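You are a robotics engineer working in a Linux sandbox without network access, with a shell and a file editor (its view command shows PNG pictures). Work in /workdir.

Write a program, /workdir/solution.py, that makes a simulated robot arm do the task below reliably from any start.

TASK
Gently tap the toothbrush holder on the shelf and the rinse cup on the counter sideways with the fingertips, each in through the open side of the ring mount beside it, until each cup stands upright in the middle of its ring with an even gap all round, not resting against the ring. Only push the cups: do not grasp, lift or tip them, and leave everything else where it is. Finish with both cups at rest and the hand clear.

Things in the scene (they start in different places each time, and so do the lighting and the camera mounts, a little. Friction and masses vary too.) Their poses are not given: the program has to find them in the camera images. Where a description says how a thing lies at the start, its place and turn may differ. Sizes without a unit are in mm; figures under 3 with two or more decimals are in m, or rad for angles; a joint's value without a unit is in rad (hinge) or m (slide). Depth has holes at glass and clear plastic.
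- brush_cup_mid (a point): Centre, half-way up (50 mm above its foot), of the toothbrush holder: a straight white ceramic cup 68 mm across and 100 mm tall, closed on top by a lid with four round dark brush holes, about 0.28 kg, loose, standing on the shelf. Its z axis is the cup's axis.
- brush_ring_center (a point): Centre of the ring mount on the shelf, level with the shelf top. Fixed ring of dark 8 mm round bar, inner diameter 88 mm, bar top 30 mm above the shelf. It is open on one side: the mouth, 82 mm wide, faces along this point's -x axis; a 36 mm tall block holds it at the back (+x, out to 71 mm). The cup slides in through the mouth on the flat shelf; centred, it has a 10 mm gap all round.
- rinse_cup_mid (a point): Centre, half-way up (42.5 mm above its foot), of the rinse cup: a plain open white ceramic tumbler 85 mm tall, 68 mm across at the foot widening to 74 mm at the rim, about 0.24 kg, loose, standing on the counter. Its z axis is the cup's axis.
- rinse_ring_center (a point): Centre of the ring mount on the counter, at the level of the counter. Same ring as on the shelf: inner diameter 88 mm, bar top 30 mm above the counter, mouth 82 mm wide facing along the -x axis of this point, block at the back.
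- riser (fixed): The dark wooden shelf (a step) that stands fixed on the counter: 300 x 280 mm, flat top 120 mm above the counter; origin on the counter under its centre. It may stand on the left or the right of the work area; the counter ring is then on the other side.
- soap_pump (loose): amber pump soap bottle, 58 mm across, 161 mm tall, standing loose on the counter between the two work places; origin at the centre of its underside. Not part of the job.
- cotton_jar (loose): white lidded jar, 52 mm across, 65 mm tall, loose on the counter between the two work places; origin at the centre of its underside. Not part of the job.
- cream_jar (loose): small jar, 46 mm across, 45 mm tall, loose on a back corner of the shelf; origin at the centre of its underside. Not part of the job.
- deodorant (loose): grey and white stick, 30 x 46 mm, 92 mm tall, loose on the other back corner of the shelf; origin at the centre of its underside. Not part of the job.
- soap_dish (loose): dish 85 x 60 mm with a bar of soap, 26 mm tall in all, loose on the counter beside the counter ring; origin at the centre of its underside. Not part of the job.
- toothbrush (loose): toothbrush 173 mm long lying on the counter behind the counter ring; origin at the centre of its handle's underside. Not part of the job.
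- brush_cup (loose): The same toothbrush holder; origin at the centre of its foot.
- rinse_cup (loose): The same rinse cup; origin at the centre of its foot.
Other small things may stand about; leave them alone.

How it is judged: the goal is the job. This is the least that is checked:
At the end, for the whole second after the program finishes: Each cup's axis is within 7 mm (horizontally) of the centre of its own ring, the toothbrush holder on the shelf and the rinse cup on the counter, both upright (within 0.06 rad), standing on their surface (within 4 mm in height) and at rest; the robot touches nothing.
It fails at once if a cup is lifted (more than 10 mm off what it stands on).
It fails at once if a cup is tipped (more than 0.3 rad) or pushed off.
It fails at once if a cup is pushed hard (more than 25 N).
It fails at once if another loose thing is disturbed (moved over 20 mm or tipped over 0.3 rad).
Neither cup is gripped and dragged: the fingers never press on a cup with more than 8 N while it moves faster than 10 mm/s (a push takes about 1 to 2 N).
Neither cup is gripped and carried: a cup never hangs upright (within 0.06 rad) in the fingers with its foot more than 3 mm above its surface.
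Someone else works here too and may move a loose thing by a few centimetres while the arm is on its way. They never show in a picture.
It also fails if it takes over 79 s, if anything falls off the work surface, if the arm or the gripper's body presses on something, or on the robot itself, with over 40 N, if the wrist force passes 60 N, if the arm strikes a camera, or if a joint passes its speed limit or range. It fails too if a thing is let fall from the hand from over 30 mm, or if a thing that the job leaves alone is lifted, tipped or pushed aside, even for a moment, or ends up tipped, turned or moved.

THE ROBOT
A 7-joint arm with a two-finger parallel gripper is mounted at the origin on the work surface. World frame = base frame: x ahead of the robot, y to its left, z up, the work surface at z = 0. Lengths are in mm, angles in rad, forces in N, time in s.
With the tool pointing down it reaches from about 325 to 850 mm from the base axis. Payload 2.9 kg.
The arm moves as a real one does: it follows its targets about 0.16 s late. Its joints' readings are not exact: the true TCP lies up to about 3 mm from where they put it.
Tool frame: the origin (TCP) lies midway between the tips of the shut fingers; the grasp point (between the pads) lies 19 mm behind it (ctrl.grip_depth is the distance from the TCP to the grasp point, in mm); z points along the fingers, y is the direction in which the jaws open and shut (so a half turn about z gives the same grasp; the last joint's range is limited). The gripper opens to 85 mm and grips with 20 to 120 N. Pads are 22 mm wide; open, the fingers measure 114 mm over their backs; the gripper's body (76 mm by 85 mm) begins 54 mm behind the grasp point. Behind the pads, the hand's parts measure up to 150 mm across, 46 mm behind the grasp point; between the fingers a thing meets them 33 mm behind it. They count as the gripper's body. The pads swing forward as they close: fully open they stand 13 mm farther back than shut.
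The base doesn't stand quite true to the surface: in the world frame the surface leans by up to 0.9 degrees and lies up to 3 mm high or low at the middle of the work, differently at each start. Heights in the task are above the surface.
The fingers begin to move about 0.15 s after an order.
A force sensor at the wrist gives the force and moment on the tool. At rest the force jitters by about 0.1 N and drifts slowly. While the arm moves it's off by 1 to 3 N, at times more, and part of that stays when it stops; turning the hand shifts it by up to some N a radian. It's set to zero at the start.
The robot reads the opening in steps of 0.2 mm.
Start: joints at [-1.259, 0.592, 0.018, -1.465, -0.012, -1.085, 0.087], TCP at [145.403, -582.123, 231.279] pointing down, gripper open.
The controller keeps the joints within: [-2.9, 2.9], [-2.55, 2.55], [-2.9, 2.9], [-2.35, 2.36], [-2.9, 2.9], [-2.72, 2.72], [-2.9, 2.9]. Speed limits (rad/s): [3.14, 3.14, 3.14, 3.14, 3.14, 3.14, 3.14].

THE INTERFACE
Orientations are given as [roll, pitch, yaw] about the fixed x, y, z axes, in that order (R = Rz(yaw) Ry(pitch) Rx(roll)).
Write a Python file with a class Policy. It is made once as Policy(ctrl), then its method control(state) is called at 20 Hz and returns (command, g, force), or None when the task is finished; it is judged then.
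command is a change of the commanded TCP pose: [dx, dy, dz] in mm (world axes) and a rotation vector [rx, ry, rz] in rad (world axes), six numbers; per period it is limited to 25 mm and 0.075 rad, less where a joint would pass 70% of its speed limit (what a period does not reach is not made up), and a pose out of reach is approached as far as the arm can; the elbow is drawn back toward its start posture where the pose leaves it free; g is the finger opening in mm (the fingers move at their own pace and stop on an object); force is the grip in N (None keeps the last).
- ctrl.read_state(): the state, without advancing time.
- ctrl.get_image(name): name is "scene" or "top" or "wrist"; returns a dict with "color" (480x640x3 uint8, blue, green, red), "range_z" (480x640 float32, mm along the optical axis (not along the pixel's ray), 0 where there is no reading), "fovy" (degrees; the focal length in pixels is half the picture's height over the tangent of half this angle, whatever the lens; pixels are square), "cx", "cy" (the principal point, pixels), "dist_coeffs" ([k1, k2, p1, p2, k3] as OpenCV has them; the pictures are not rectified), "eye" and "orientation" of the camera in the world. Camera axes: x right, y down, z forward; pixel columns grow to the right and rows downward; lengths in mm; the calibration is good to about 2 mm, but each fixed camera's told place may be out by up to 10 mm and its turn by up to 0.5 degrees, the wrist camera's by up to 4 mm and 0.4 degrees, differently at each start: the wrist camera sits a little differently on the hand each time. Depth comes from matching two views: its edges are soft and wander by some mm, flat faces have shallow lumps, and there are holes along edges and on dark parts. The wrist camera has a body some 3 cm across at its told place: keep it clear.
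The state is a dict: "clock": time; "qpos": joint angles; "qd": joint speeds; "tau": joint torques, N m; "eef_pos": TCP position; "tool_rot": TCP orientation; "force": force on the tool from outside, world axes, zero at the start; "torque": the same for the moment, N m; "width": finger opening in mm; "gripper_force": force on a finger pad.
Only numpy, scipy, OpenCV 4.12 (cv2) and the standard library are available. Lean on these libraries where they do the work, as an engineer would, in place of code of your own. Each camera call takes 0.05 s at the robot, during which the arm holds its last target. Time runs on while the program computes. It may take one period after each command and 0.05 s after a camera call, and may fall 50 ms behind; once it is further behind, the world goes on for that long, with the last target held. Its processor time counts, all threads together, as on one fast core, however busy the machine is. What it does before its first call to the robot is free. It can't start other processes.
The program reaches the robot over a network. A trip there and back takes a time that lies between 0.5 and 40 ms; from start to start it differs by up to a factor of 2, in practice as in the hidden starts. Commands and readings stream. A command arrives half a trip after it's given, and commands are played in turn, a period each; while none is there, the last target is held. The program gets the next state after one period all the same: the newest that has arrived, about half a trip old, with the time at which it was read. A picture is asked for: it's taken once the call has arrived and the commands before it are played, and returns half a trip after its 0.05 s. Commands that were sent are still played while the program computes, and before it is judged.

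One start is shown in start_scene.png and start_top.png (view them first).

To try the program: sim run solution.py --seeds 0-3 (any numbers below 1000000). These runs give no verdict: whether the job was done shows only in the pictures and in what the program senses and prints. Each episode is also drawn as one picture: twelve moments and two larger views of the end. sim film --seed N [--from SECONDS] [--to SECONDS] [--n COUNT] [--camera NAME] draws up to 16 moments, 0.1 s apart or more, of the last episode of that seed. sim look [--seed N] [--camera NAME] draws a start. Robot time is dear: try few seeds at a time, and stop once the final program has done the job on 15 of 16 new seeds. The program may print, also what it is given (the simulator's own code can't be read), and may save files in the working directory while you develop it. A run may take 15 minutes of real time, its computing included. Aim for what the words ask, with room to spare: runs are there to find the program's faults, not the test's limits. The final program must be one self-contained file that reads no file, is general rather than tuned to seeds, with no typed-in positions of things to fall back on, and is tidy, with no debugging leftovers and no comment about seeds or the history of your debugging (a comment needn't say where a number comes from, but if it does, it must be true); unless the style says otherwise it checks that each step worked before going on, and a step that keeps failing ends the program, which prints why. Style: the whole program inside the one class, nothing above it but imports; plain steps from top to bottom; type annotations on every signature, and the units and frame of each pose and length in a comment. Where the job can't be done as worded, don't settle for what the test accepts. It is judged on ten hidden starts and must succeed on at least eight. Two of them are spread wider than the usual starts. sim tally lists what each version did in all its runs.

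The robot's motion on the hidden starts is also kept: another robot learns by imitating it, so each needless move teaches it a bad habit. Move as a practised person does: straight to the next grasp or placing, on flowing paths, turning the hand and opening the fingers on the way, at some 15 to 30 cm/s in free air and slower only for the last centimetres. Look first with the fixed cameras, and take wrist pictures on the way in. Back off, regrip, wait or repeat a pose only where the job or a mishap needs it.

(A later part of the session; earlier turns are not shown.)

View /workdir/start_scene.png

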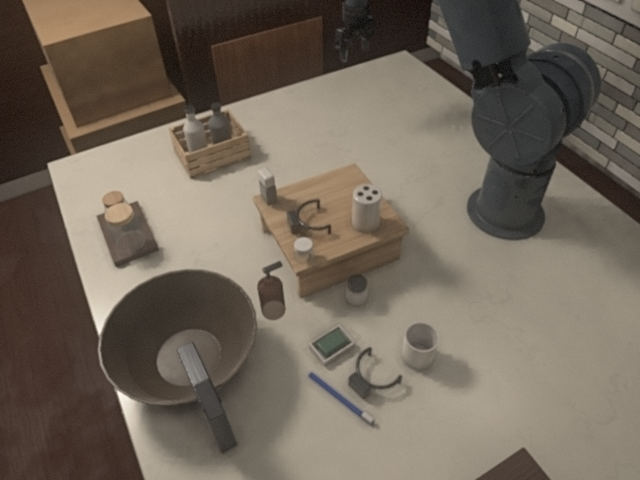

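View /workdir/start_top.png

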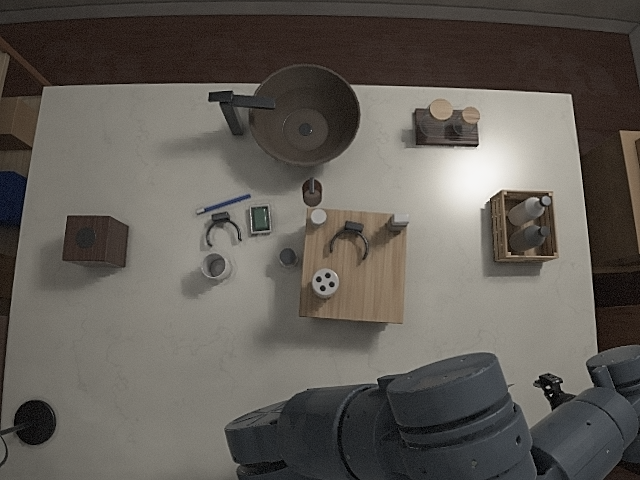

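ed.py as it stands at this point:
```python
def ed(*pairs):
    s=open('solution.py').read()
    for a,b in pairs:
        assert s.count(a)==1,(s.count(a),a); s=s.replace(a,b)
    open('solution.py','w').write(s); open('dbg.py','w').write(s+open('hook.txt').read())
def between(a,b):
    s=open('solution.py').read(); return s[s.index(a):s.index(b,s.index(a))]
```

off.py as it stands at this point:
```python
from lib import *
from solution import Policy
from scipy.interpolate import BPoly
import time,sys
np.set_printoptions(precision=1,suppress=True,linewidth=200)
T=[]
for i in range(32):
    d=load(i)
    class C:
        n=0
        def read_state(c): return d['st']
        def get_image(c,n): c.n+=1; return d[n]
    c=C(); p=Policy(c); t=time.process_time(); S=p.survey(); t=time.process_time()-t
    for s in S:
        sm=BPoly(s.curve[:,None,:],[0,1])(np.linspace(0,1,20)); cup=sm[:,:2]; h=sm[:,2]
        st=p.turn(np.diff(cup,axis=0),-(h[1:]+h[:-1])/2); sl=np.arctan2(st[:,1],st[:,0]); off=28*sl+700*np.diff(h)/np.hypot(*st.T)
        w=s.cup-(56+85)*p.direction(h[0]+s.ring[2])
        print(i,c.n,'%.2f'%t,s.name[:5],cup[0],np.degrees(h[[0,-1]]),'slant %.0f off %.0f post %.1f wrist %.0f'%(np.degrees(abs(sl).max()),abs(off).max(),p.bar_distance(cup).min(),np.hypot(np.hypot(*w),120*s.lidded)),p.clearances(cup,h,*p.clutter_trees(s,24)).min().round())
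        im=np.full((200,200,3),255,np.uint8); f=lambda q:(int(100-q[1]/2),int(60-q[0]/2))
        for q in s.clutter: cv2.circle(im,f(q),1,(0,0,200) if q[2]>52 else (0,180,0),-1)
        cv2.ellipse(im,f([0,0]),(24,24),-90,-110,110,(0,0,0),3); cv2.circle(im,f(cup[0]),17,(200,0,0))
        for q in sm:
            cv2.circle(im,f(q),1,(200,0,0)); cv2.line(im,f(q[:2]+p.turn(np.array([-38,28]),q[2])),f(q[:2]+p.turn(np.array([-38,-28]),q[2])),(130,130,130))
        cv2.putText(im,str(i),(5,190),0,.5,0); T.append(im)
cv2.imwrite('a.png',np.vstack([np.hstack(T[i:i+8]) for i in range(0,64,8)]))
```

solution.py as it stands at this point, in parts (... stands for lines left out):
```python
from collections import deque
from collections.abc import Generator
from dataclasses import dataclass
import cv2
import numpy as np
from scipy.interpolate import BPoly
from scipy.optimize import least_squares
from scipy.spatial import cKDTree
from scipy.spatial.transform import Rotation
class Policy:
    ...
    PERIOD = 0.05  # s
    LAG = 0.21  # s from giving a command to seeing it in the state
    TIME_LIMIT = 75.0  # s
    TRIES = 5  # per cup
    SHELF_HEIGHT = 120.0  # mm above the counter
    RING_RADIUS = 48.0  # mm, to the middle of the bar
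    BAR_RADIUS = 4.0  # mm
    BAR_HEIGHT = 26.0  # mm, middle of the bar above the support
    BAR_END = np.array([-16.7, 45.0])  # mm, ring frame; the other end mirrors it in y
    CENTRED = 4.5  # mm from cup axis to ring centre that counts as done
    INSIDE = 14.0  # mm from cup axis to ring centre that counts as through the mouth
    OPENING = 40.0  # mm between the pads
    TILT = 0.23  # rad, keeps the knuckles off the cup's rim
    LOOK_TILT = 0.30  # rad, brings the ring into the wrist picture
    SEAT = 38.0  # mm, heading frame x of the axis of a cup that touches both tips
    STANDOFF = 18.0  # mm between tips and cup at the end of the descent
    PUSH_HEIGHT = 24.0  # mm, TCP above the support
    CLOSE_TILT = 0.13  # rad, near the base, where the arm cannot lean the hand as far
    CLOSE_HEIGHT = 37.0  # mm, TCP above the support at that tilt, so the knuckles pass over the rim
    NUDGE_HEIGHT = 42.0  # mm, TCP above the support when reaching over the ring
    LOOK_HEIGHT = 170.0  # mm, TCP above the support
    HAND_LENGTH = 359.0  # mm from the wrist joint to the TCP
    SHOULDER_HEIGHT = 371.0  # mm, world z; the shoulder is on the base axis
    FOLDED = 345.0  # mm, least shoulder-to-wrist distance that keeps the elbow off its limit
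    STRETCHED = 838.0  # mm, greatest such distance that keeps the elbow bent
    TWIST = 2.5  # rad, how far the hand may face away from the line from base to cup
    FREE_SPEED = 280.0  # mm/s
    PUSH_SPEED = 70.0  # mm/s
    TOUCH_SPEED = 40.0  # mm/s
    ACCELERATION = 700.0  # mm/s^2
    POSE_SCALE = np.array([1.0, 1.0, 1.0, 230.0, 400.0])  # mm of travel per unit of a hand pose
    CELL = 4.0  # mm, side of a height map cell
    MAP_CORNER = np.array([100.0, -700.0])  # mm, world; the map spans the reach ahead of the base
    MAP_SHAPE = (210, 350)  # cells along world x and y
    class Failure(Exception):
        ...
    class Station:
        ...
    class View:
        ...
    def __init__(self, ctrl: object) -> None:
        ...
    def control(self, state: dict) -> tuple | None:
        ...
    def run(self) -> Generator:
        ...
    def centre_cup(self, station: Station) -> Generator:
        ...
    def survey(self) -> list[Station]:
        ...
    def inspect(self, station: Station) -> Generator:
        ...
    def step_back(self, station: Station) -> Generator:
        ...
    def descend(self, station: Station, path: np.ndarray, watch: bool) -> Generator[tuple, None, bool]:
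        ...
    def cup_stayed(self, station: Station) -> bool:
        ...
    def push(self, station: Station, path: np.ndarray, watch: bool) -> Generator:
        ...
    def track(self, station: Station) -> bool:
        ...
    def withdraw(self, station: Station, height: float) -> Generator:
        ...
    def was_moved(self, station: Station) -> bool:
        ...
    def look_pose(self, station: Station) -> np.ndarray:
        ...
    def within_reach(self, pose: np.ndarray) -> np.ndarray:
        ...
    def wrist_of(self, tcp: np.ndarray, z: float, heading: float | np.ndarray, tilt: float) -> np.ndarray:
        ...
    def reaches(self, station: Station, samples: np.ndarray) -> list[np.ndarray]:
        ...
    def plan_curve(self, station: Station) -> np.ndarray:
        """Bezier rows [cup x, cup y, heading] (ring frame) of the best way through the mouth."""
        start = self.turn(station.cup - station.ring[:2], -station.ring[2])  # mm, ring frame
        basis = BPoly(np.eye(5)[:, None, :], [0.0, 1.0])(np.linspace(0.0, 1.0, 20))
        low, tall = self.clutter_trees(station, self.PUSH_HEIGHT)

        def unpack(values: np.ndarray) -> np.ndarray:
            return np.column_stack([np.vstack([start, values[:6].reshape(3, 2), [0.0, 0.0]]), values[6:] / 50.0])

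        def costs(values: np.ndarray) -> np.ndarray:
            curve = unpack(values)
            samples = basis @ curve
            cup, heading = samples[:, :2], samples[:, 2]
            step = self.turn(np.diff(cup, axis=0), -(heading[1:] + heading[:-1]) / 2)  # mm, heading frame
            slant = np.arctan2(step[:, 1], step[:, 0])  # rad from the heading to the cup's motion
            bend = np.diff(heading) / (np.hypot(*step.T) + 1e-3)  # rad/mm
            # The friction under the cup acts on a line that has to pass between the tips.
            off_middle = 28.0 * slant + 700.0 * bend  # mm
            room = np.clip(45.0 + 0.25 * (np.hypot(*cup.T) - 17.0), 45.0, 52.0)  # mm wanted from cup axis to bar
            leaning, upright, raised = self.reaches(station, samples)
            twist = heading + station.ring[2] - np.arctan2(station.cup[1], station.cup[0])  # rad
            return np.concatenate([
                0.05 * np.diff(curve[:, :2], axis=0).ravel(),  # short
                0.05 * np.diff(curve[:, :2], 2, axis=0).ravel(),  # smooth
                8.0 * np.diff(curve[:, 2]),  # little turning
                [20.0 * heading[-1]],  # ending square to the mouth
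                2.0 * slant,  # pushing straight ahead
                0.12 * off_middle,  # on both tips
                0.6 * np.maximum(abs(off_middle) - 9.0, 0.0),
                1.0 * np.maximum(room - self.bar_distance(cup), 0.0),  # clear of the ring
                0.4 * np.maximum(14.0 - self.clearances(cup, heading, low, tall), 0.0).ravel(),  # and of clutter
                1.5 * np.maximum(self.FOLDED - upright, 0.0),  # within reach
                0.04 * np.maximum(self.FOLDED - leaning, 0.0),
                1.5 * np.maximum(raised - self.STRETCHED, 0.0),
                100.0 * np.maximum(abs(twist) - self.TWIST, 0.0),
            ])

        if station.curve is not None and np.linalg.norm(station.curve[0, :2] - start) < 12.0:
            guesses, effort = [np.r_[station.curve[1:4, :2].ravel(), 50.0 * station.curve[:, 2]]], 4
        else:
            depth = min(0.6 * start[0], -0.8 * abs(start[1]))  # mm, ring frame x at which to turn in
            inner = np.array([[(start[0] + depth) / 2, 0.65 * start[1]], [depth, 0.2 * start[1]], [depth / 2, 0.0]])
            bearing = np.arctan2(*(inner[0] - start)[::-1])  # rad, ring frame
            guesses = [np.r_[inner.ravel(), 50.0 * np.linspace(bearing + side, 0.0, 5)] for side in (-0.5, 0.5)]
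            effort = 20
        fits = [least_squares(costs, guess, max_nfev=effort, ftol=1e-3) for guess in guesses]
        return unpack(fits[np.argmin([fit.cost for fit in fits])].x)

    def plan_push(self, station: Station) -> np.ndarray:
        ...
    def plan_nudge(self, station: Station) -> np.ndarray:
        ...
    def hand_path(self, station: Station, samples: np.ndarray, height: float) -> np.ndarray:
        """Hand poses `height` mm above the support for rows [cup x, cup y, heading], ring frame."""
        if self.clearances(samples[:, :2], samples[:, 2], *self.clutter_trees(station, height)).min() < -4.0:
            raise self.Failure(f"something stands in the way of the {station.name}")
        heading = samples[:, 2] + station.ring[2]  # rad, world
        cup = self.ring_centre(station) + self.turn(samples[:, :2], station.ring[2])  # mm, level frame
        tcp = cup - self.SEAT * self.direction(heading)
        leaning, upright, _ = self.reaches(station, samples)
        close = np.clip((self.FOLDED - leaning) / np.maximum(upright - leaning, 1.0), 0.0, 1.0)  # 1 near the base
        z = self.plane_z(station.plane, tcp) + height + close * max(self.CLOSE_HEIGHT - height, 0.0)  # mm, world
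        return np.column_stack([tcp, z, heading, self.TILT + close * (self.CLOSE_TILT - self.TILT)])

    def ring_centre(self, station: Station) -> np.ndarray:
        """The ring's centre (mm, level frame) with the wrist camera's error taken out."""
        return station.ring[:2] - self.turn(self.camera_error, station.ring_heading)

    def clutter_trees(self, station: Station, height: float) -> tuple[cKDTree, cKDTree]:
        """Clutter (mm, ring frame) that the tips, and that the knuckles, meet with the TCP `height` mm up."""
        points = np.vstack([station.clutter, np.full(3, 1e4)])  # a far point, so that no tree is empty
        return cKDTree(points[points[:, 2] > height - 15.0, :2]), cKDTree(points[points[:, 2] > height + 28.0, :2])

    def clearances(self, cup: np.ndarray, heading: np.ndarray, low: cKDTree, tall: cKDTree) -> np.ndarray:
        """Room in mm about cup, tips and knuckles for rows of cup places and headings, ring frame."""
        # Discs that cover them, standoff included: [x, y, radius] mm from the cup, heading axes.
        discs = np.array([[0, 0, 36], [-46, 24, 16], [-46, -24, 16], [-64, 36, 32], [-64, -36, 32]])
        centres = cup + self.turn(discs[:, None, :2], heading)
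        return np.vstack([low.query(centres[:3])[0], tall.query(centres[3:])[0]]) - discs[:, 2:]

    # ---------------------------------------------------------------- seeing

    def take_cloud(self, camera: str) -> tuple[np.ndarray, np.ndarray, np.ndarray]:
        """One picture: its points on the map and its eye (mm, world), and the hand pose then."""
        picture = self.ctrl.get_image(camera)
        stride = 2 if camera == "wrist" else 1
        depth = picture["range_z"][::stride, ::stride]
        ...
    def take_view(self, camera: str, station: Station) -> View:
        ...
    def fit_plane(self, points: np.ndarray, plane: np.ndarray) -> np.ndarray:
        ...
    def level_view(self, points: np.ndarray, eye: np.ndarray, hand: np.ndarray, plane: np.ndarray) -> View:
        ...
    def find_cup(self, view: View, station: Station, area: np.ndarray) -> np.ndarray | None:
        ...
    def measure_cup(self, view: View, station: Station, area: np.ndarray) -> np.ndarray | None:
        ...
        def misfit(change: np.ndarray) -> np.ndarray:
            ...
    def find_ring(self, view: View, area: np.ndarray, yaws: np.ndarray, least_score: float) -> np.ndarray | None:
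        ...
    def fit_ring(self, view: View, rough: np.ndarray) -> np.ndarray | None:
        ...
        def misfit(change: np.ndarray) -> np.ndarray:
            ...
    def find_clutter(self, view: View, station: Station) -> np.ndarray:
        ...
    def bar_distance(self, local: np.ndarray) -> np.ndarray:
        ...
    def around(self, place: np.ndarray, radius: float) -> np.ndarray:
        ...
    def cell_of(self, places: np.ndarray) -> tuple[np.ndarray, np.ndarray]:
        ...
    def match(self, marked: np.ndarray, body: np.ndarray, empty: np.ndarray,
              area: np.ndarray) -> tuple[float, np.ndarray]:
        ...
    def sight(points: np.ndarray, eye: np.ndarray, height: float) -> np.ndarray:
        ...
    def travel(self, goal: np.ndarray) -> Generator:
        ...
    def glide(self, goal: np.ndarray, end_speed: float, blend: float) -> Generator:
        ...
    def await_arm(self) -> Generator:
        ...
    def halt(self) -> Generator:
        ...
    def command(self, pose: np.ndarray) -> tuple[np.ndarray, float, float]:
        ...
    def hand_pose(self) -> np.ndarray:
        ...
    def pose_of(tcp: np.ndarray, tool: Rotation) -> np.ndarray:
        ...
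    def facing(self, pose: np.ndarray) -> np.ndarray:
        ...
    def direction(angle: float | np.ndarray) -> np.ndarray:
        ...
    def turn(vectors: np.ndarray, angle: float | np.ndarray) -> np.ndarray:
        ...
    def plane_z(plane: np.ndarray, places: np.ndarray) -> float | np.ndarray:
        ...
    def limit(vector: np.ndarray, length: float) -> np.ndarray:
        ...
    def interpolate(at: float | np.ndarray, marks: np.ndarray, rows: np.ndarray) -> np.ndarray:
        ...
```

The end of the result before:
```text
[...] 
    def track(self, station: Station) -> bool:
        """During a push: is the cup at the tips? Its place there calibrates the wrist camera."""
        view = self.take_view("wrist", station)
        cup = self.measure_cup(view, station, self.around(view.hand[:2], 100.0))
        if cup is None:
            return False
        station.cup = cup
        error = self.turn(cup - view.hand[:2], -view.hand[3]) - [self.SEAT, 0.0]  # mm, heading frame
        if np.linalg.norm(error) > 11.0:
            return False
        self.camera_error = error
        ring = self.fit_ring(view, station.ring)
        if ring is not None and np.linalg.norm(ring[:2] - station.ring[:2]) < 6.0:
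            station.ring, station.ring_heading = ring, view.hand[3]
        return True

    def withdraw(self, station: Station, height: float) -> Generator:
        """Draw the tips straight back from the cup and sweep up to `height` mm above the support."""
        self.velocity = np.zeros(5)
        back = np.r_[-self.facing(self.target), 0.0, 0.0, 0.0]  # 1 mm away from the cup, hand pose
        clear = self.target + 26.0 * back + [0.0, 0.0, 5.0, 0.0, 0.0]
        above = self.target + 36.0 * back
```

```bash
cd /workdir; cat > e7.py <<'E'
from ed import *
ed((between('    def clutter_trees','    # ---------------------------------------------------------------- seeing'),'''    def clutter_trees(self, station: Station, height: float) -> list[cKDTree]:
        """Clutter (mm, ring frame) as tall as the tips, knuckles and body with the TCP `height` mm up."""
        points = np.vstack([station.clutter, np.full(3, 1e4)])  # a far point, so that no tree is empty
        return [cKDTree(points[points[:, 2] > height + rise, :2]) for rise in (-15.0, 28.0, 70.0)]

    def clearances(self, cup: np.ndarray, heading: np.ndarray, trees: list[cKDTree]) -> np.ndarray:
        """Room in mm about the cup and the hand for rows of cup places and headings, ring frame."""
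        # Discs that cover them: x, y (from the cup, heading axes) and radius in mm, and the tree they meet.
        discs = ((0, 0, 36, 0), (-46, 24, 16, 0), (-46, -24, 16, 0),
                 (-64, 36, 32, 1), (-64, -36, 32, 1), (-84, 0, 44, 2))
        return np.array([trees[tree].query(cup + self.turn(np.array([x, y]), heading))[0] - radius
                         for x, y, radius, tree in discs])

'''),
('low, tall = self.clutter','trees = self.clutter'),('heading, low, tall)','heading, trees)'),('*self.clutter_trees','self.clutter_trees'))
E
sed -i 's/\*s.clutter_trees/s.clutter_trees/' hook.txt; sed -i 's/\*p.clutter_trees/p.clutter_trees/' off.py; python3 e7.py; OMP_NUM_THREADS=1 python3 off.py | awk '$2!=2 || $NF<30'; sim run solution.py --seeds 100-107
```

```text
18 2 0.37 rinse [-98.7   7. ] [-7.3 -0.2] slant 4 off 1 post 45.0 wrist 422 14.0
20 2 0.30 rinse [-124.6  -15.8] [-10.6  -0.2] slant 19 off 10 post 44.4 wrist 353 10.0
22 2 0.32 rinse [-121.3    5.8] [-3.3 -0.5] slant 2 off 2 post 44.9 wrist 369 13.0
seed 100: ran (17.17 s, 0.34 s of it while the program computed)
  peaks (forces smoothed over 0.04 s; joint_speed as a share of its limit): {'wrist_N': 2.18, 'joint_speed': 0.42}
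  printed:
    The rinse cup stands 2.5 mm from its ring's centre.
    The toothbrush holder stands 2.6 mm from its ring's centre.
    Both cups are centred.
seed 101: ran (17.68 s, 0.49 s of it while the program computed)
  peaks (forces smoothed over 0.04 s; joint_speed as a share of its limit): {'wrist_N': 2.18, 'joint_speed': 0.45}
  printed:
    The toothbrush holder stands 3.1 mm from its ring's centre.
    The rinse cup stands 2.5 mm from its ring's centre.
    Both cups are centred.
seed 102: ran (17.31 s, 0.3 s of it while the program computed)
  peaks (forces smoothed over 0.04 s; joint_speed as a share of its limit): {'wrist_N': 2.32, 'joint_speed': 0.34}
  printed:
    The rinse cup stands 2.6 mm from its ring's centre.
    The toothbrush holder stands 2.0 mm from its ring's centre.
    Both cups are centred.
seed 103: ran (17.5 s, 0.34 s of it while the program computed)
  peaks (forces smoothed over 0.04 s; joint_speed as a share of its limit): {'wrist_N': 2.2, 'joint_speed': 0.47}
  printed:
    The toothbrush holder stands 2.3 mm from its ring's centre.
    The rinse cup stands 1.8 mm from its ring's centre.
    Both cups are centred.
seed 104: ran (16.04 s, 0.34 s of it while the program computed)
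  peaks (forces smoothed over 0.04 s; joint_speed as a share of its limit): {'wrist_N': 2.41, 'joint_speed': 0.24}
  printed:
    The rinse cup stands 1.4 mm from its ring's centre.
    The toothbrush holder stands 2.2 mm from its ring's centre.
    Both cups are centred.
seed 105: ran (16.49 s, 0.38 s of it while the program computed)
  peaks (forces smoothed over 0.04 s; joint_speed as a share of its limit): {'wrist_N': 2.4, 'joint_speed': 0.22}
  printed:
    The rinse cup stands 1.8 mm from its ring's centre.
    The toothbrush holder stands 2.2 mm from its ring's centre.
    Both cups are centred.
seed 106: ran (17.86 s, 0.36 s of it while the program computed)
  peaks (forces smoothed over 0.04 s; joint_speed as a share of its limit): {'wrist_N': 2.39, 'joint_speed': 0.45}
  printed:
    The toothbrush holder stands 4.5 mm from its ring's centre.
    The rinse cup stands 2.0 mm from its ring's centre.
    Both cups are centred.
seed 107: ran (17.78 s, 0.44 s of it while the program computed)
  peaks (forces smoothed over 0.04 s; joint_speed as a share of its limit): {'wrist_N': 2.18, 'joint_speed': 0.53}
  printed:
    The rinse cup stands 1.1 mm from its ring's centre.
    The toothbrush holder stands 2.0 mm from its ring's centre.
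    Both cups are centred.
seed 100 drawn, picture: /workdir/pics/film_55_100.png
seed 101 drawn, picture: /workdir/pics/film_55_101.png
seed 102 drawn, picture: /workdir/pics/film_55_102.png
seed 103 drawn, picture: /workdir/pics/film_55_103.png
seed 104 drawn, picture: /workdir/pics/film_55_104.png
seed 105 drawn, picture: /workdir/pics/film_55_105.png
seed 106 drawn, picture: /workdir/pics/film_55_106.png
seed 107 drawn, picture: /workdir/pics/film_55_107.png
8 run
```

```bash
cd /workdir; sim run solution.py --seeds 108-115; sim tally | tail -20
python3 - <<'E'
import cv2,glob,numpy as np
F=[cv2.imread(glob.glob(f'pics/film_*_{s}.png')[0]) for s in range(100,116)]
T=[np.hstack([cv2.resize(f[y+45:y+215,x+55:x+255],None,fx=1.3,fy=1.3,interpolation=2) for y,x in((0,0),(450,900))]) for f in F]
T=[np.vstack([t,cv2.resize(f[790:990,730:1070],(t.shape[1],300),interpolation=2)]) for t,f in zip(T,F)]
cv2.imwrite('a.png',np.vstack([np.hstack(T[i:i+4]) for i in range(0,16,4)]))
E
```

View /workdir/a.png

```text
seed 108: ran (18.93 s, 0.33 s of it while the program computed)
  peaks (forces smoothed over 0.04 s; joint_speed as a share of its limit): {'wrist_N': 2.45, 'joint_speed': 0.52}
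  printed:
    The rinse cup stands 2.3 mm from its ring's centre.
    The toothbrush holder stands 2.4 mm from its ring's centre.
    Both cups are centred.
seed 109: ran (25.91 s, 0.45 s of it while the program computed)
  peaks (forces smoothed over 0.04 s; joint_speed as a share of its limit): {'wrist_N': 2.16, 'joint_speed': 0.45}
  printed:
    The toothbrush holder stands 0.5 mm from its ring's centre.
    The rinse cup stands 2.2 mm from its ring's centre.
    Both cups are centred.
seed 110: ran (17.14 s, 0.33 s of it while the program computed)
  peaks (forces smoothed over 0.04 s; joint_speed as a share of its limit): {'wrist_N': 2.38, 'joint_speed': 0.31}
  printed:
    The toothbrush holder stands 2.2 mm from its ring's centre.
    The rinse cup stands 1.0 mm from its ring's centre.
    Both cups are centred.
seed 111: ran (21.45 s, 0.47 s of it while the program computed)
  peaks (forces smoothed over 0.04 s; joint_speed as a share of its limit): {'wrist_N': 10.7, 'joint_speed': 0.25}
  printed:
    The rinse cup stands 3.3 mm from its ring's centre.
    The toothbrush holder resists; letting go.
    The toothbrush holder stands 2.7 mm from its ring's centre.
    Both cups are centred.
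seed 112: ran (18.3 s, 0.3 s of it while the program computed)
  peaks (forces smoothed over 0.04 s; joint_speed as a share of its limit): {'wrist_N': 2.49, 'joint_speed': 0.5}
  printed:
    The rinse cup stands 1.1 mm from its ring's centre.
    The toothbrush holder stands 0.8 mm from its ring's centre.
    Both cups are centred.
seed 113: ran (16.41 s, 0.36 s of it while the program computed)
  peaks (forces smoothed over 0.04 s; joint_speed as a share of its limit): {'wrist_N': 2.24, 'joint_speed': 0.22}
  printed:
    The rinse cup stands 2.6 mm from its ring's centre.
    The toothbrush holder stands 2.5 mm from its ring's centre.
    Both cups are centred.
seed 114: ran (16.42 s, 0.33 s of it while the program computed)
  peaks (forces smoothed over 0.04 s; joint_speed as a share of its limit): {'wrist_N': 2.29, 'joint_speed': 0.45}
  printed:
    The toothbrush holder stands 1.3 mm from its ring's centre.
    The rinse cup stands 1.9 mm from its ring's centre.
    Both cups are centred.
seed 115: ran (18.78 s, 0.43 s of it while the program computed)
  peaks (forces smoothed over 0.04 s; joint_speed as a share of its limit): {'wrist_N': 2.51, 'joint_speed': 0.52}
  printed:
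    The toothbrush holder stands 2.2 mm from its ring's centre.
    The rinse cup stands 1.1 mm from its ring's centre.
    Both cups are centred.
seed 108 drawn, picture: /workdir/pics/film_63_108.png
seed 109 drawn, picture: /workdir/pics/film_63_109.png
seed 110 drawn, picture: /workdir/pics/film_63_110.png
seed 111 drawn, picture: /workdir/pics/film_63_111.png
seed 112 drawn, picture: /workdir/pics/film_63_112.png
seed 113 drawn, picture: /workdir/pics/film_63_113.png
seed 114 drawn, picture: /workdir/pics/film_63_114.png
seed 115 drawn, picture: /workdir/pics/film_63_115.png
8 run
version 1, cap.py: 8 runs, on seeds 0-7; peak wrist force 1 N, highest fall 0 mm, largest shift of a thing to be left alone 0 mm
version 2, cap.py: 24 runs, on seeds 8-31; peak wrist force 1 N, highest fall 0 mm, largest shift of a thing to be left alone 0 mm
version 3, mv.py: 1 runs, on seeds 0; peak wrist force 2 N, highest fall 0 mm, largest shift of a thing to be left alone 0 mm
version 4, dbg.py: 2 runs, on seeds 0-1; peak wrist force 3 N, highest fall 0 mm, largest shift of a thing to be left alone 0 mm
version 5, dbg.py: 6 runs, on seeds 6-7,10,20-21,30; peak wrist force 3 N, highest fall 0 mm, largest shift of a thing to be left alone 0 mm
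version 6, inj1.py: 1 runs, on seeds 12; peak wrist force 2 N, highest fall 0 mm, largest shift of a thing to be left alone 0 mm
version 7, inj2.py: 1 runs, on seeds 3; peak wrist force 3 N, highest fall 0 mm, largest shift of a thing to be left alone 0 mm
version 8, inj3.py: 3 runs, on seeds 40-42; peak wrist force 3 N, highest fall 0 mm, largest shift of a thing to be left alone 0 mm
version 9, inj4.py: 1 runs, on seeds 22; peak wrist force 3 N, highest fall 0 mm, largest shift of a thing to be left alone 0 mm
version 10, solution.py as it stands: 16 runs, on seeds 100-115; peak wrist force 11 N, highest fall 0 mm, largest shift of a thing to be left alone 0 mm
```

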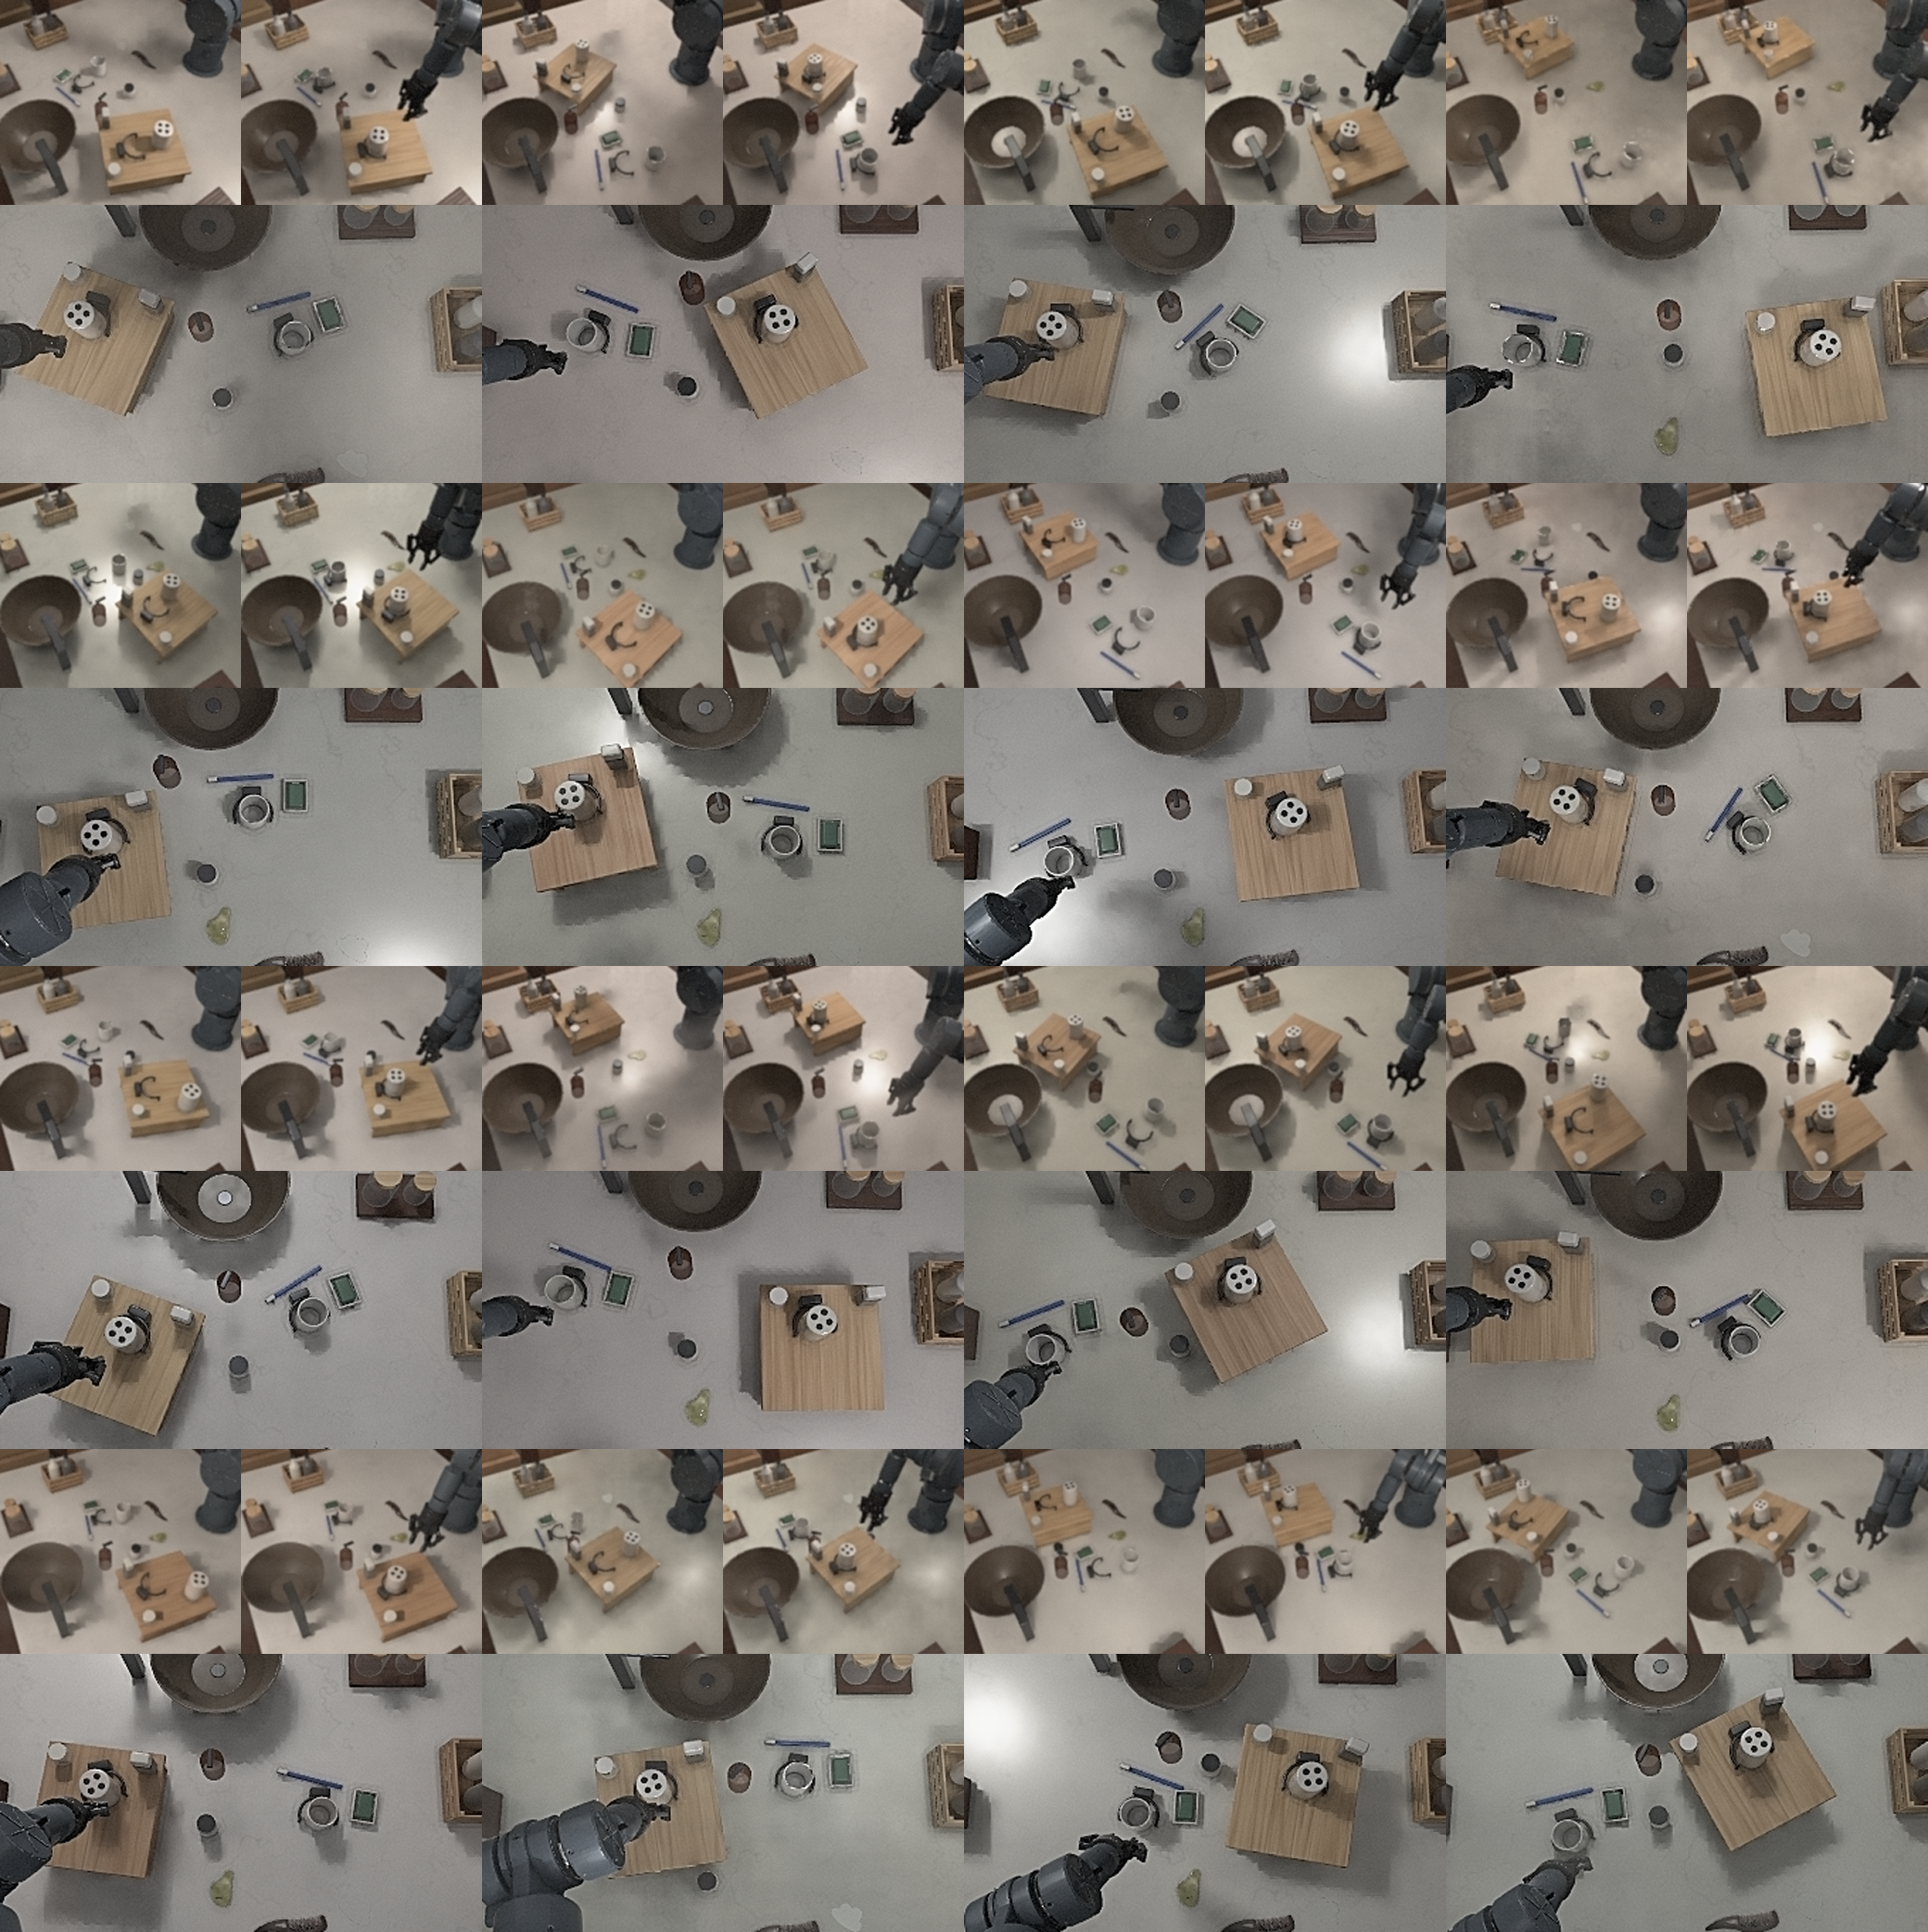

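```bash
cd /workdir; a=$(sim film --seed 111 --from 11.6 --to 14.9 --n 12 --camera wrist | grep -o '/workdir[^ ]*png'); cp $a a.png; b=$(sim film --seed 109 --from 6 --to 24 --n 16 --camera wrist | grep -o '/workdir[^ ]*png'); cp $b b.png; grep -n -i -E 'seed|debug|pickle|open\(|lambda' solution.py
```

View /workdir/a.png

View /workdir/b.png

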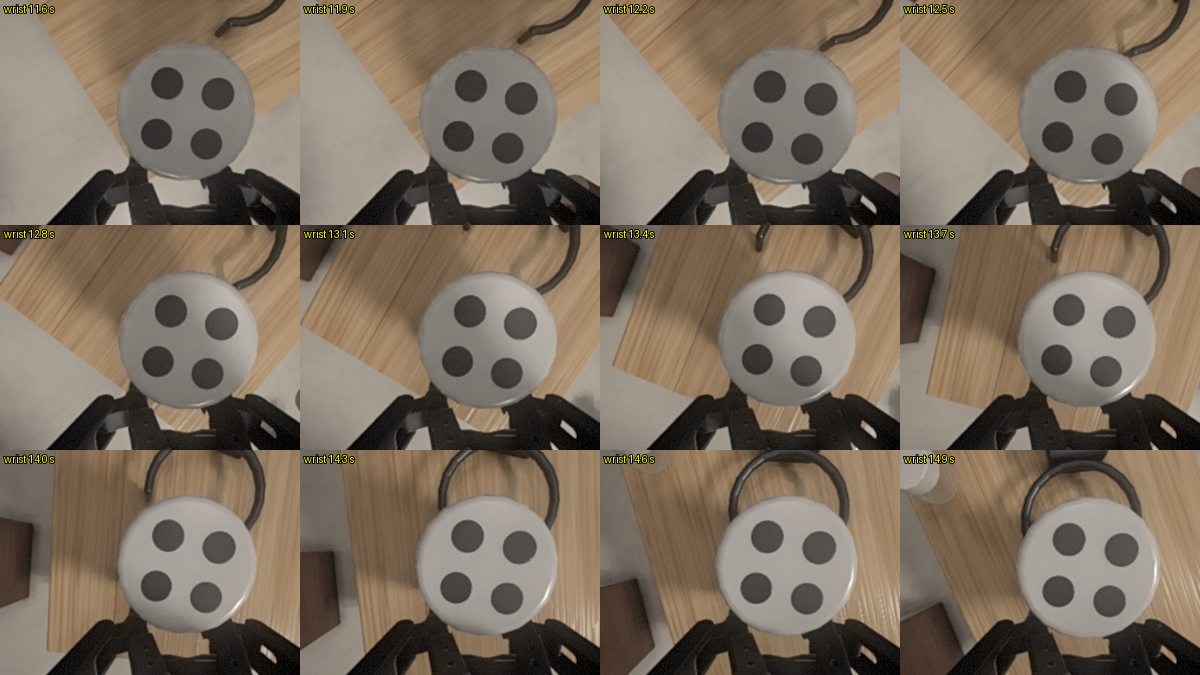

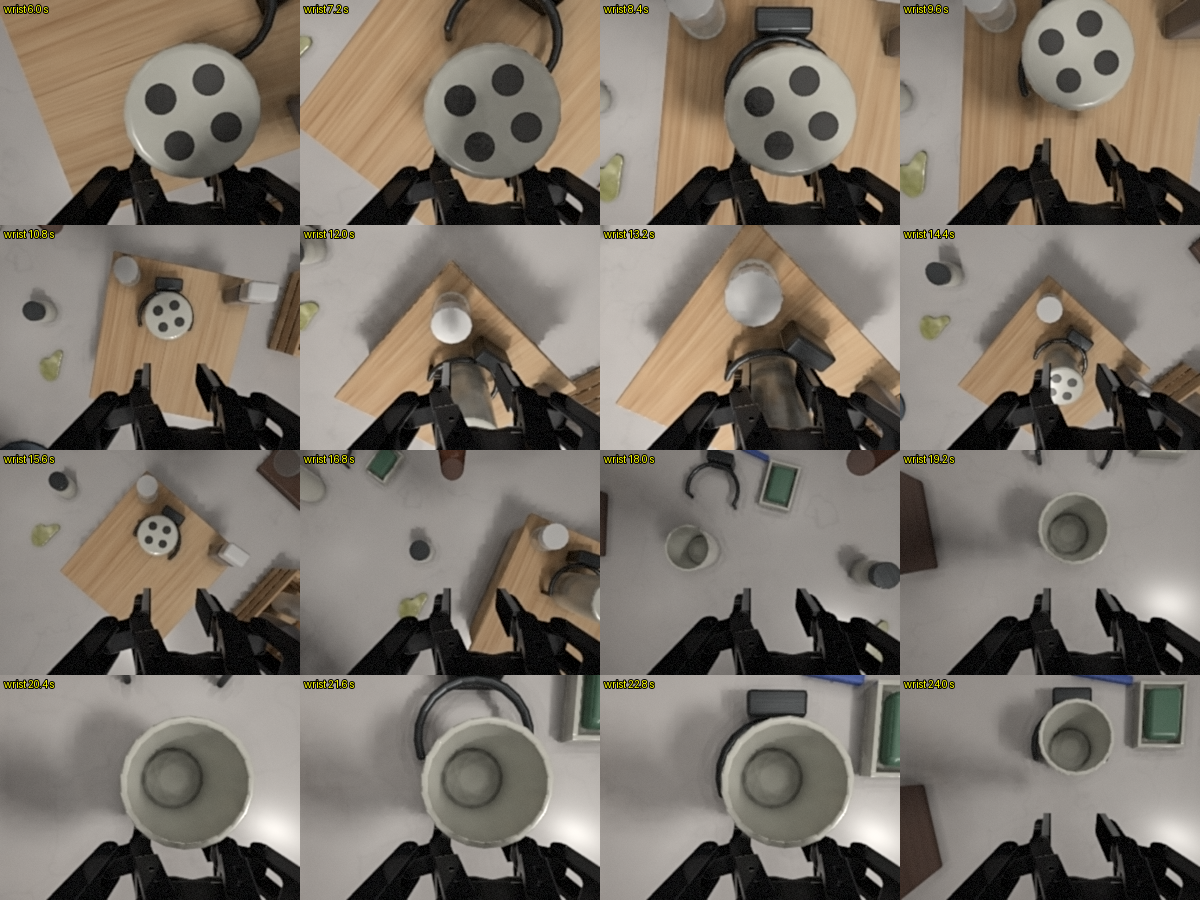

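```bash
cd /workdir; a=$(sim film --seed 111 --from 14.7 --to 16.9 --n 12 --camera wrist | grep -o '/workdir[^ ]*png'); cp $a a.png
```

View /workdir/a.png

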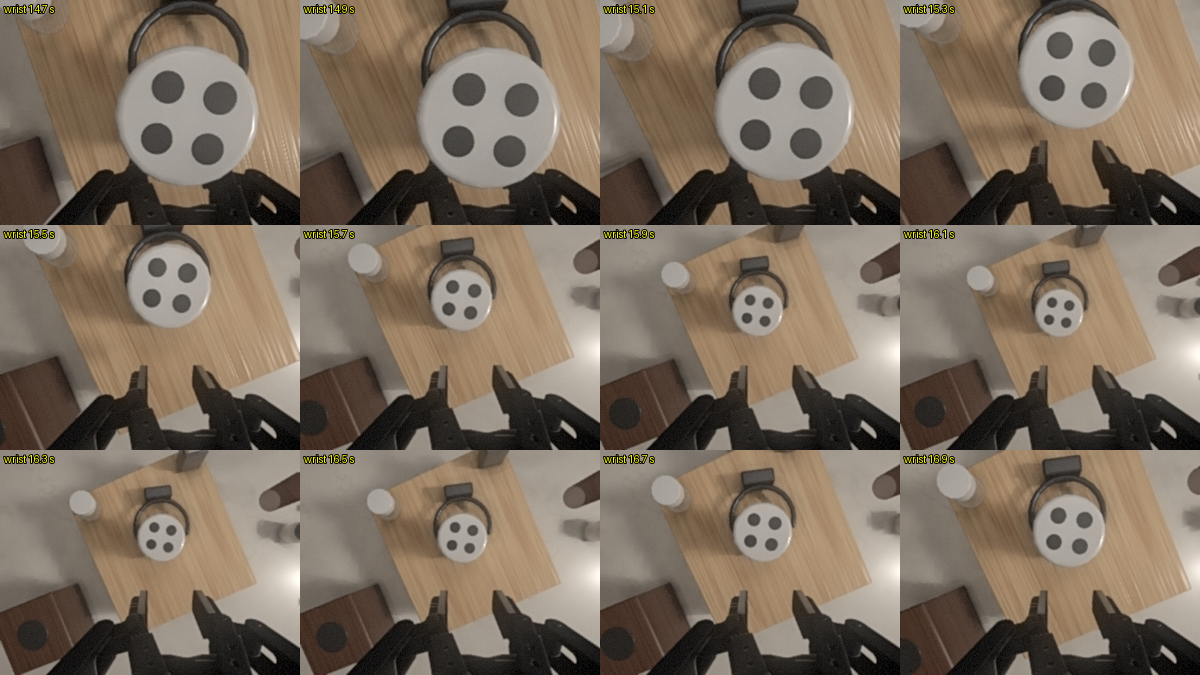

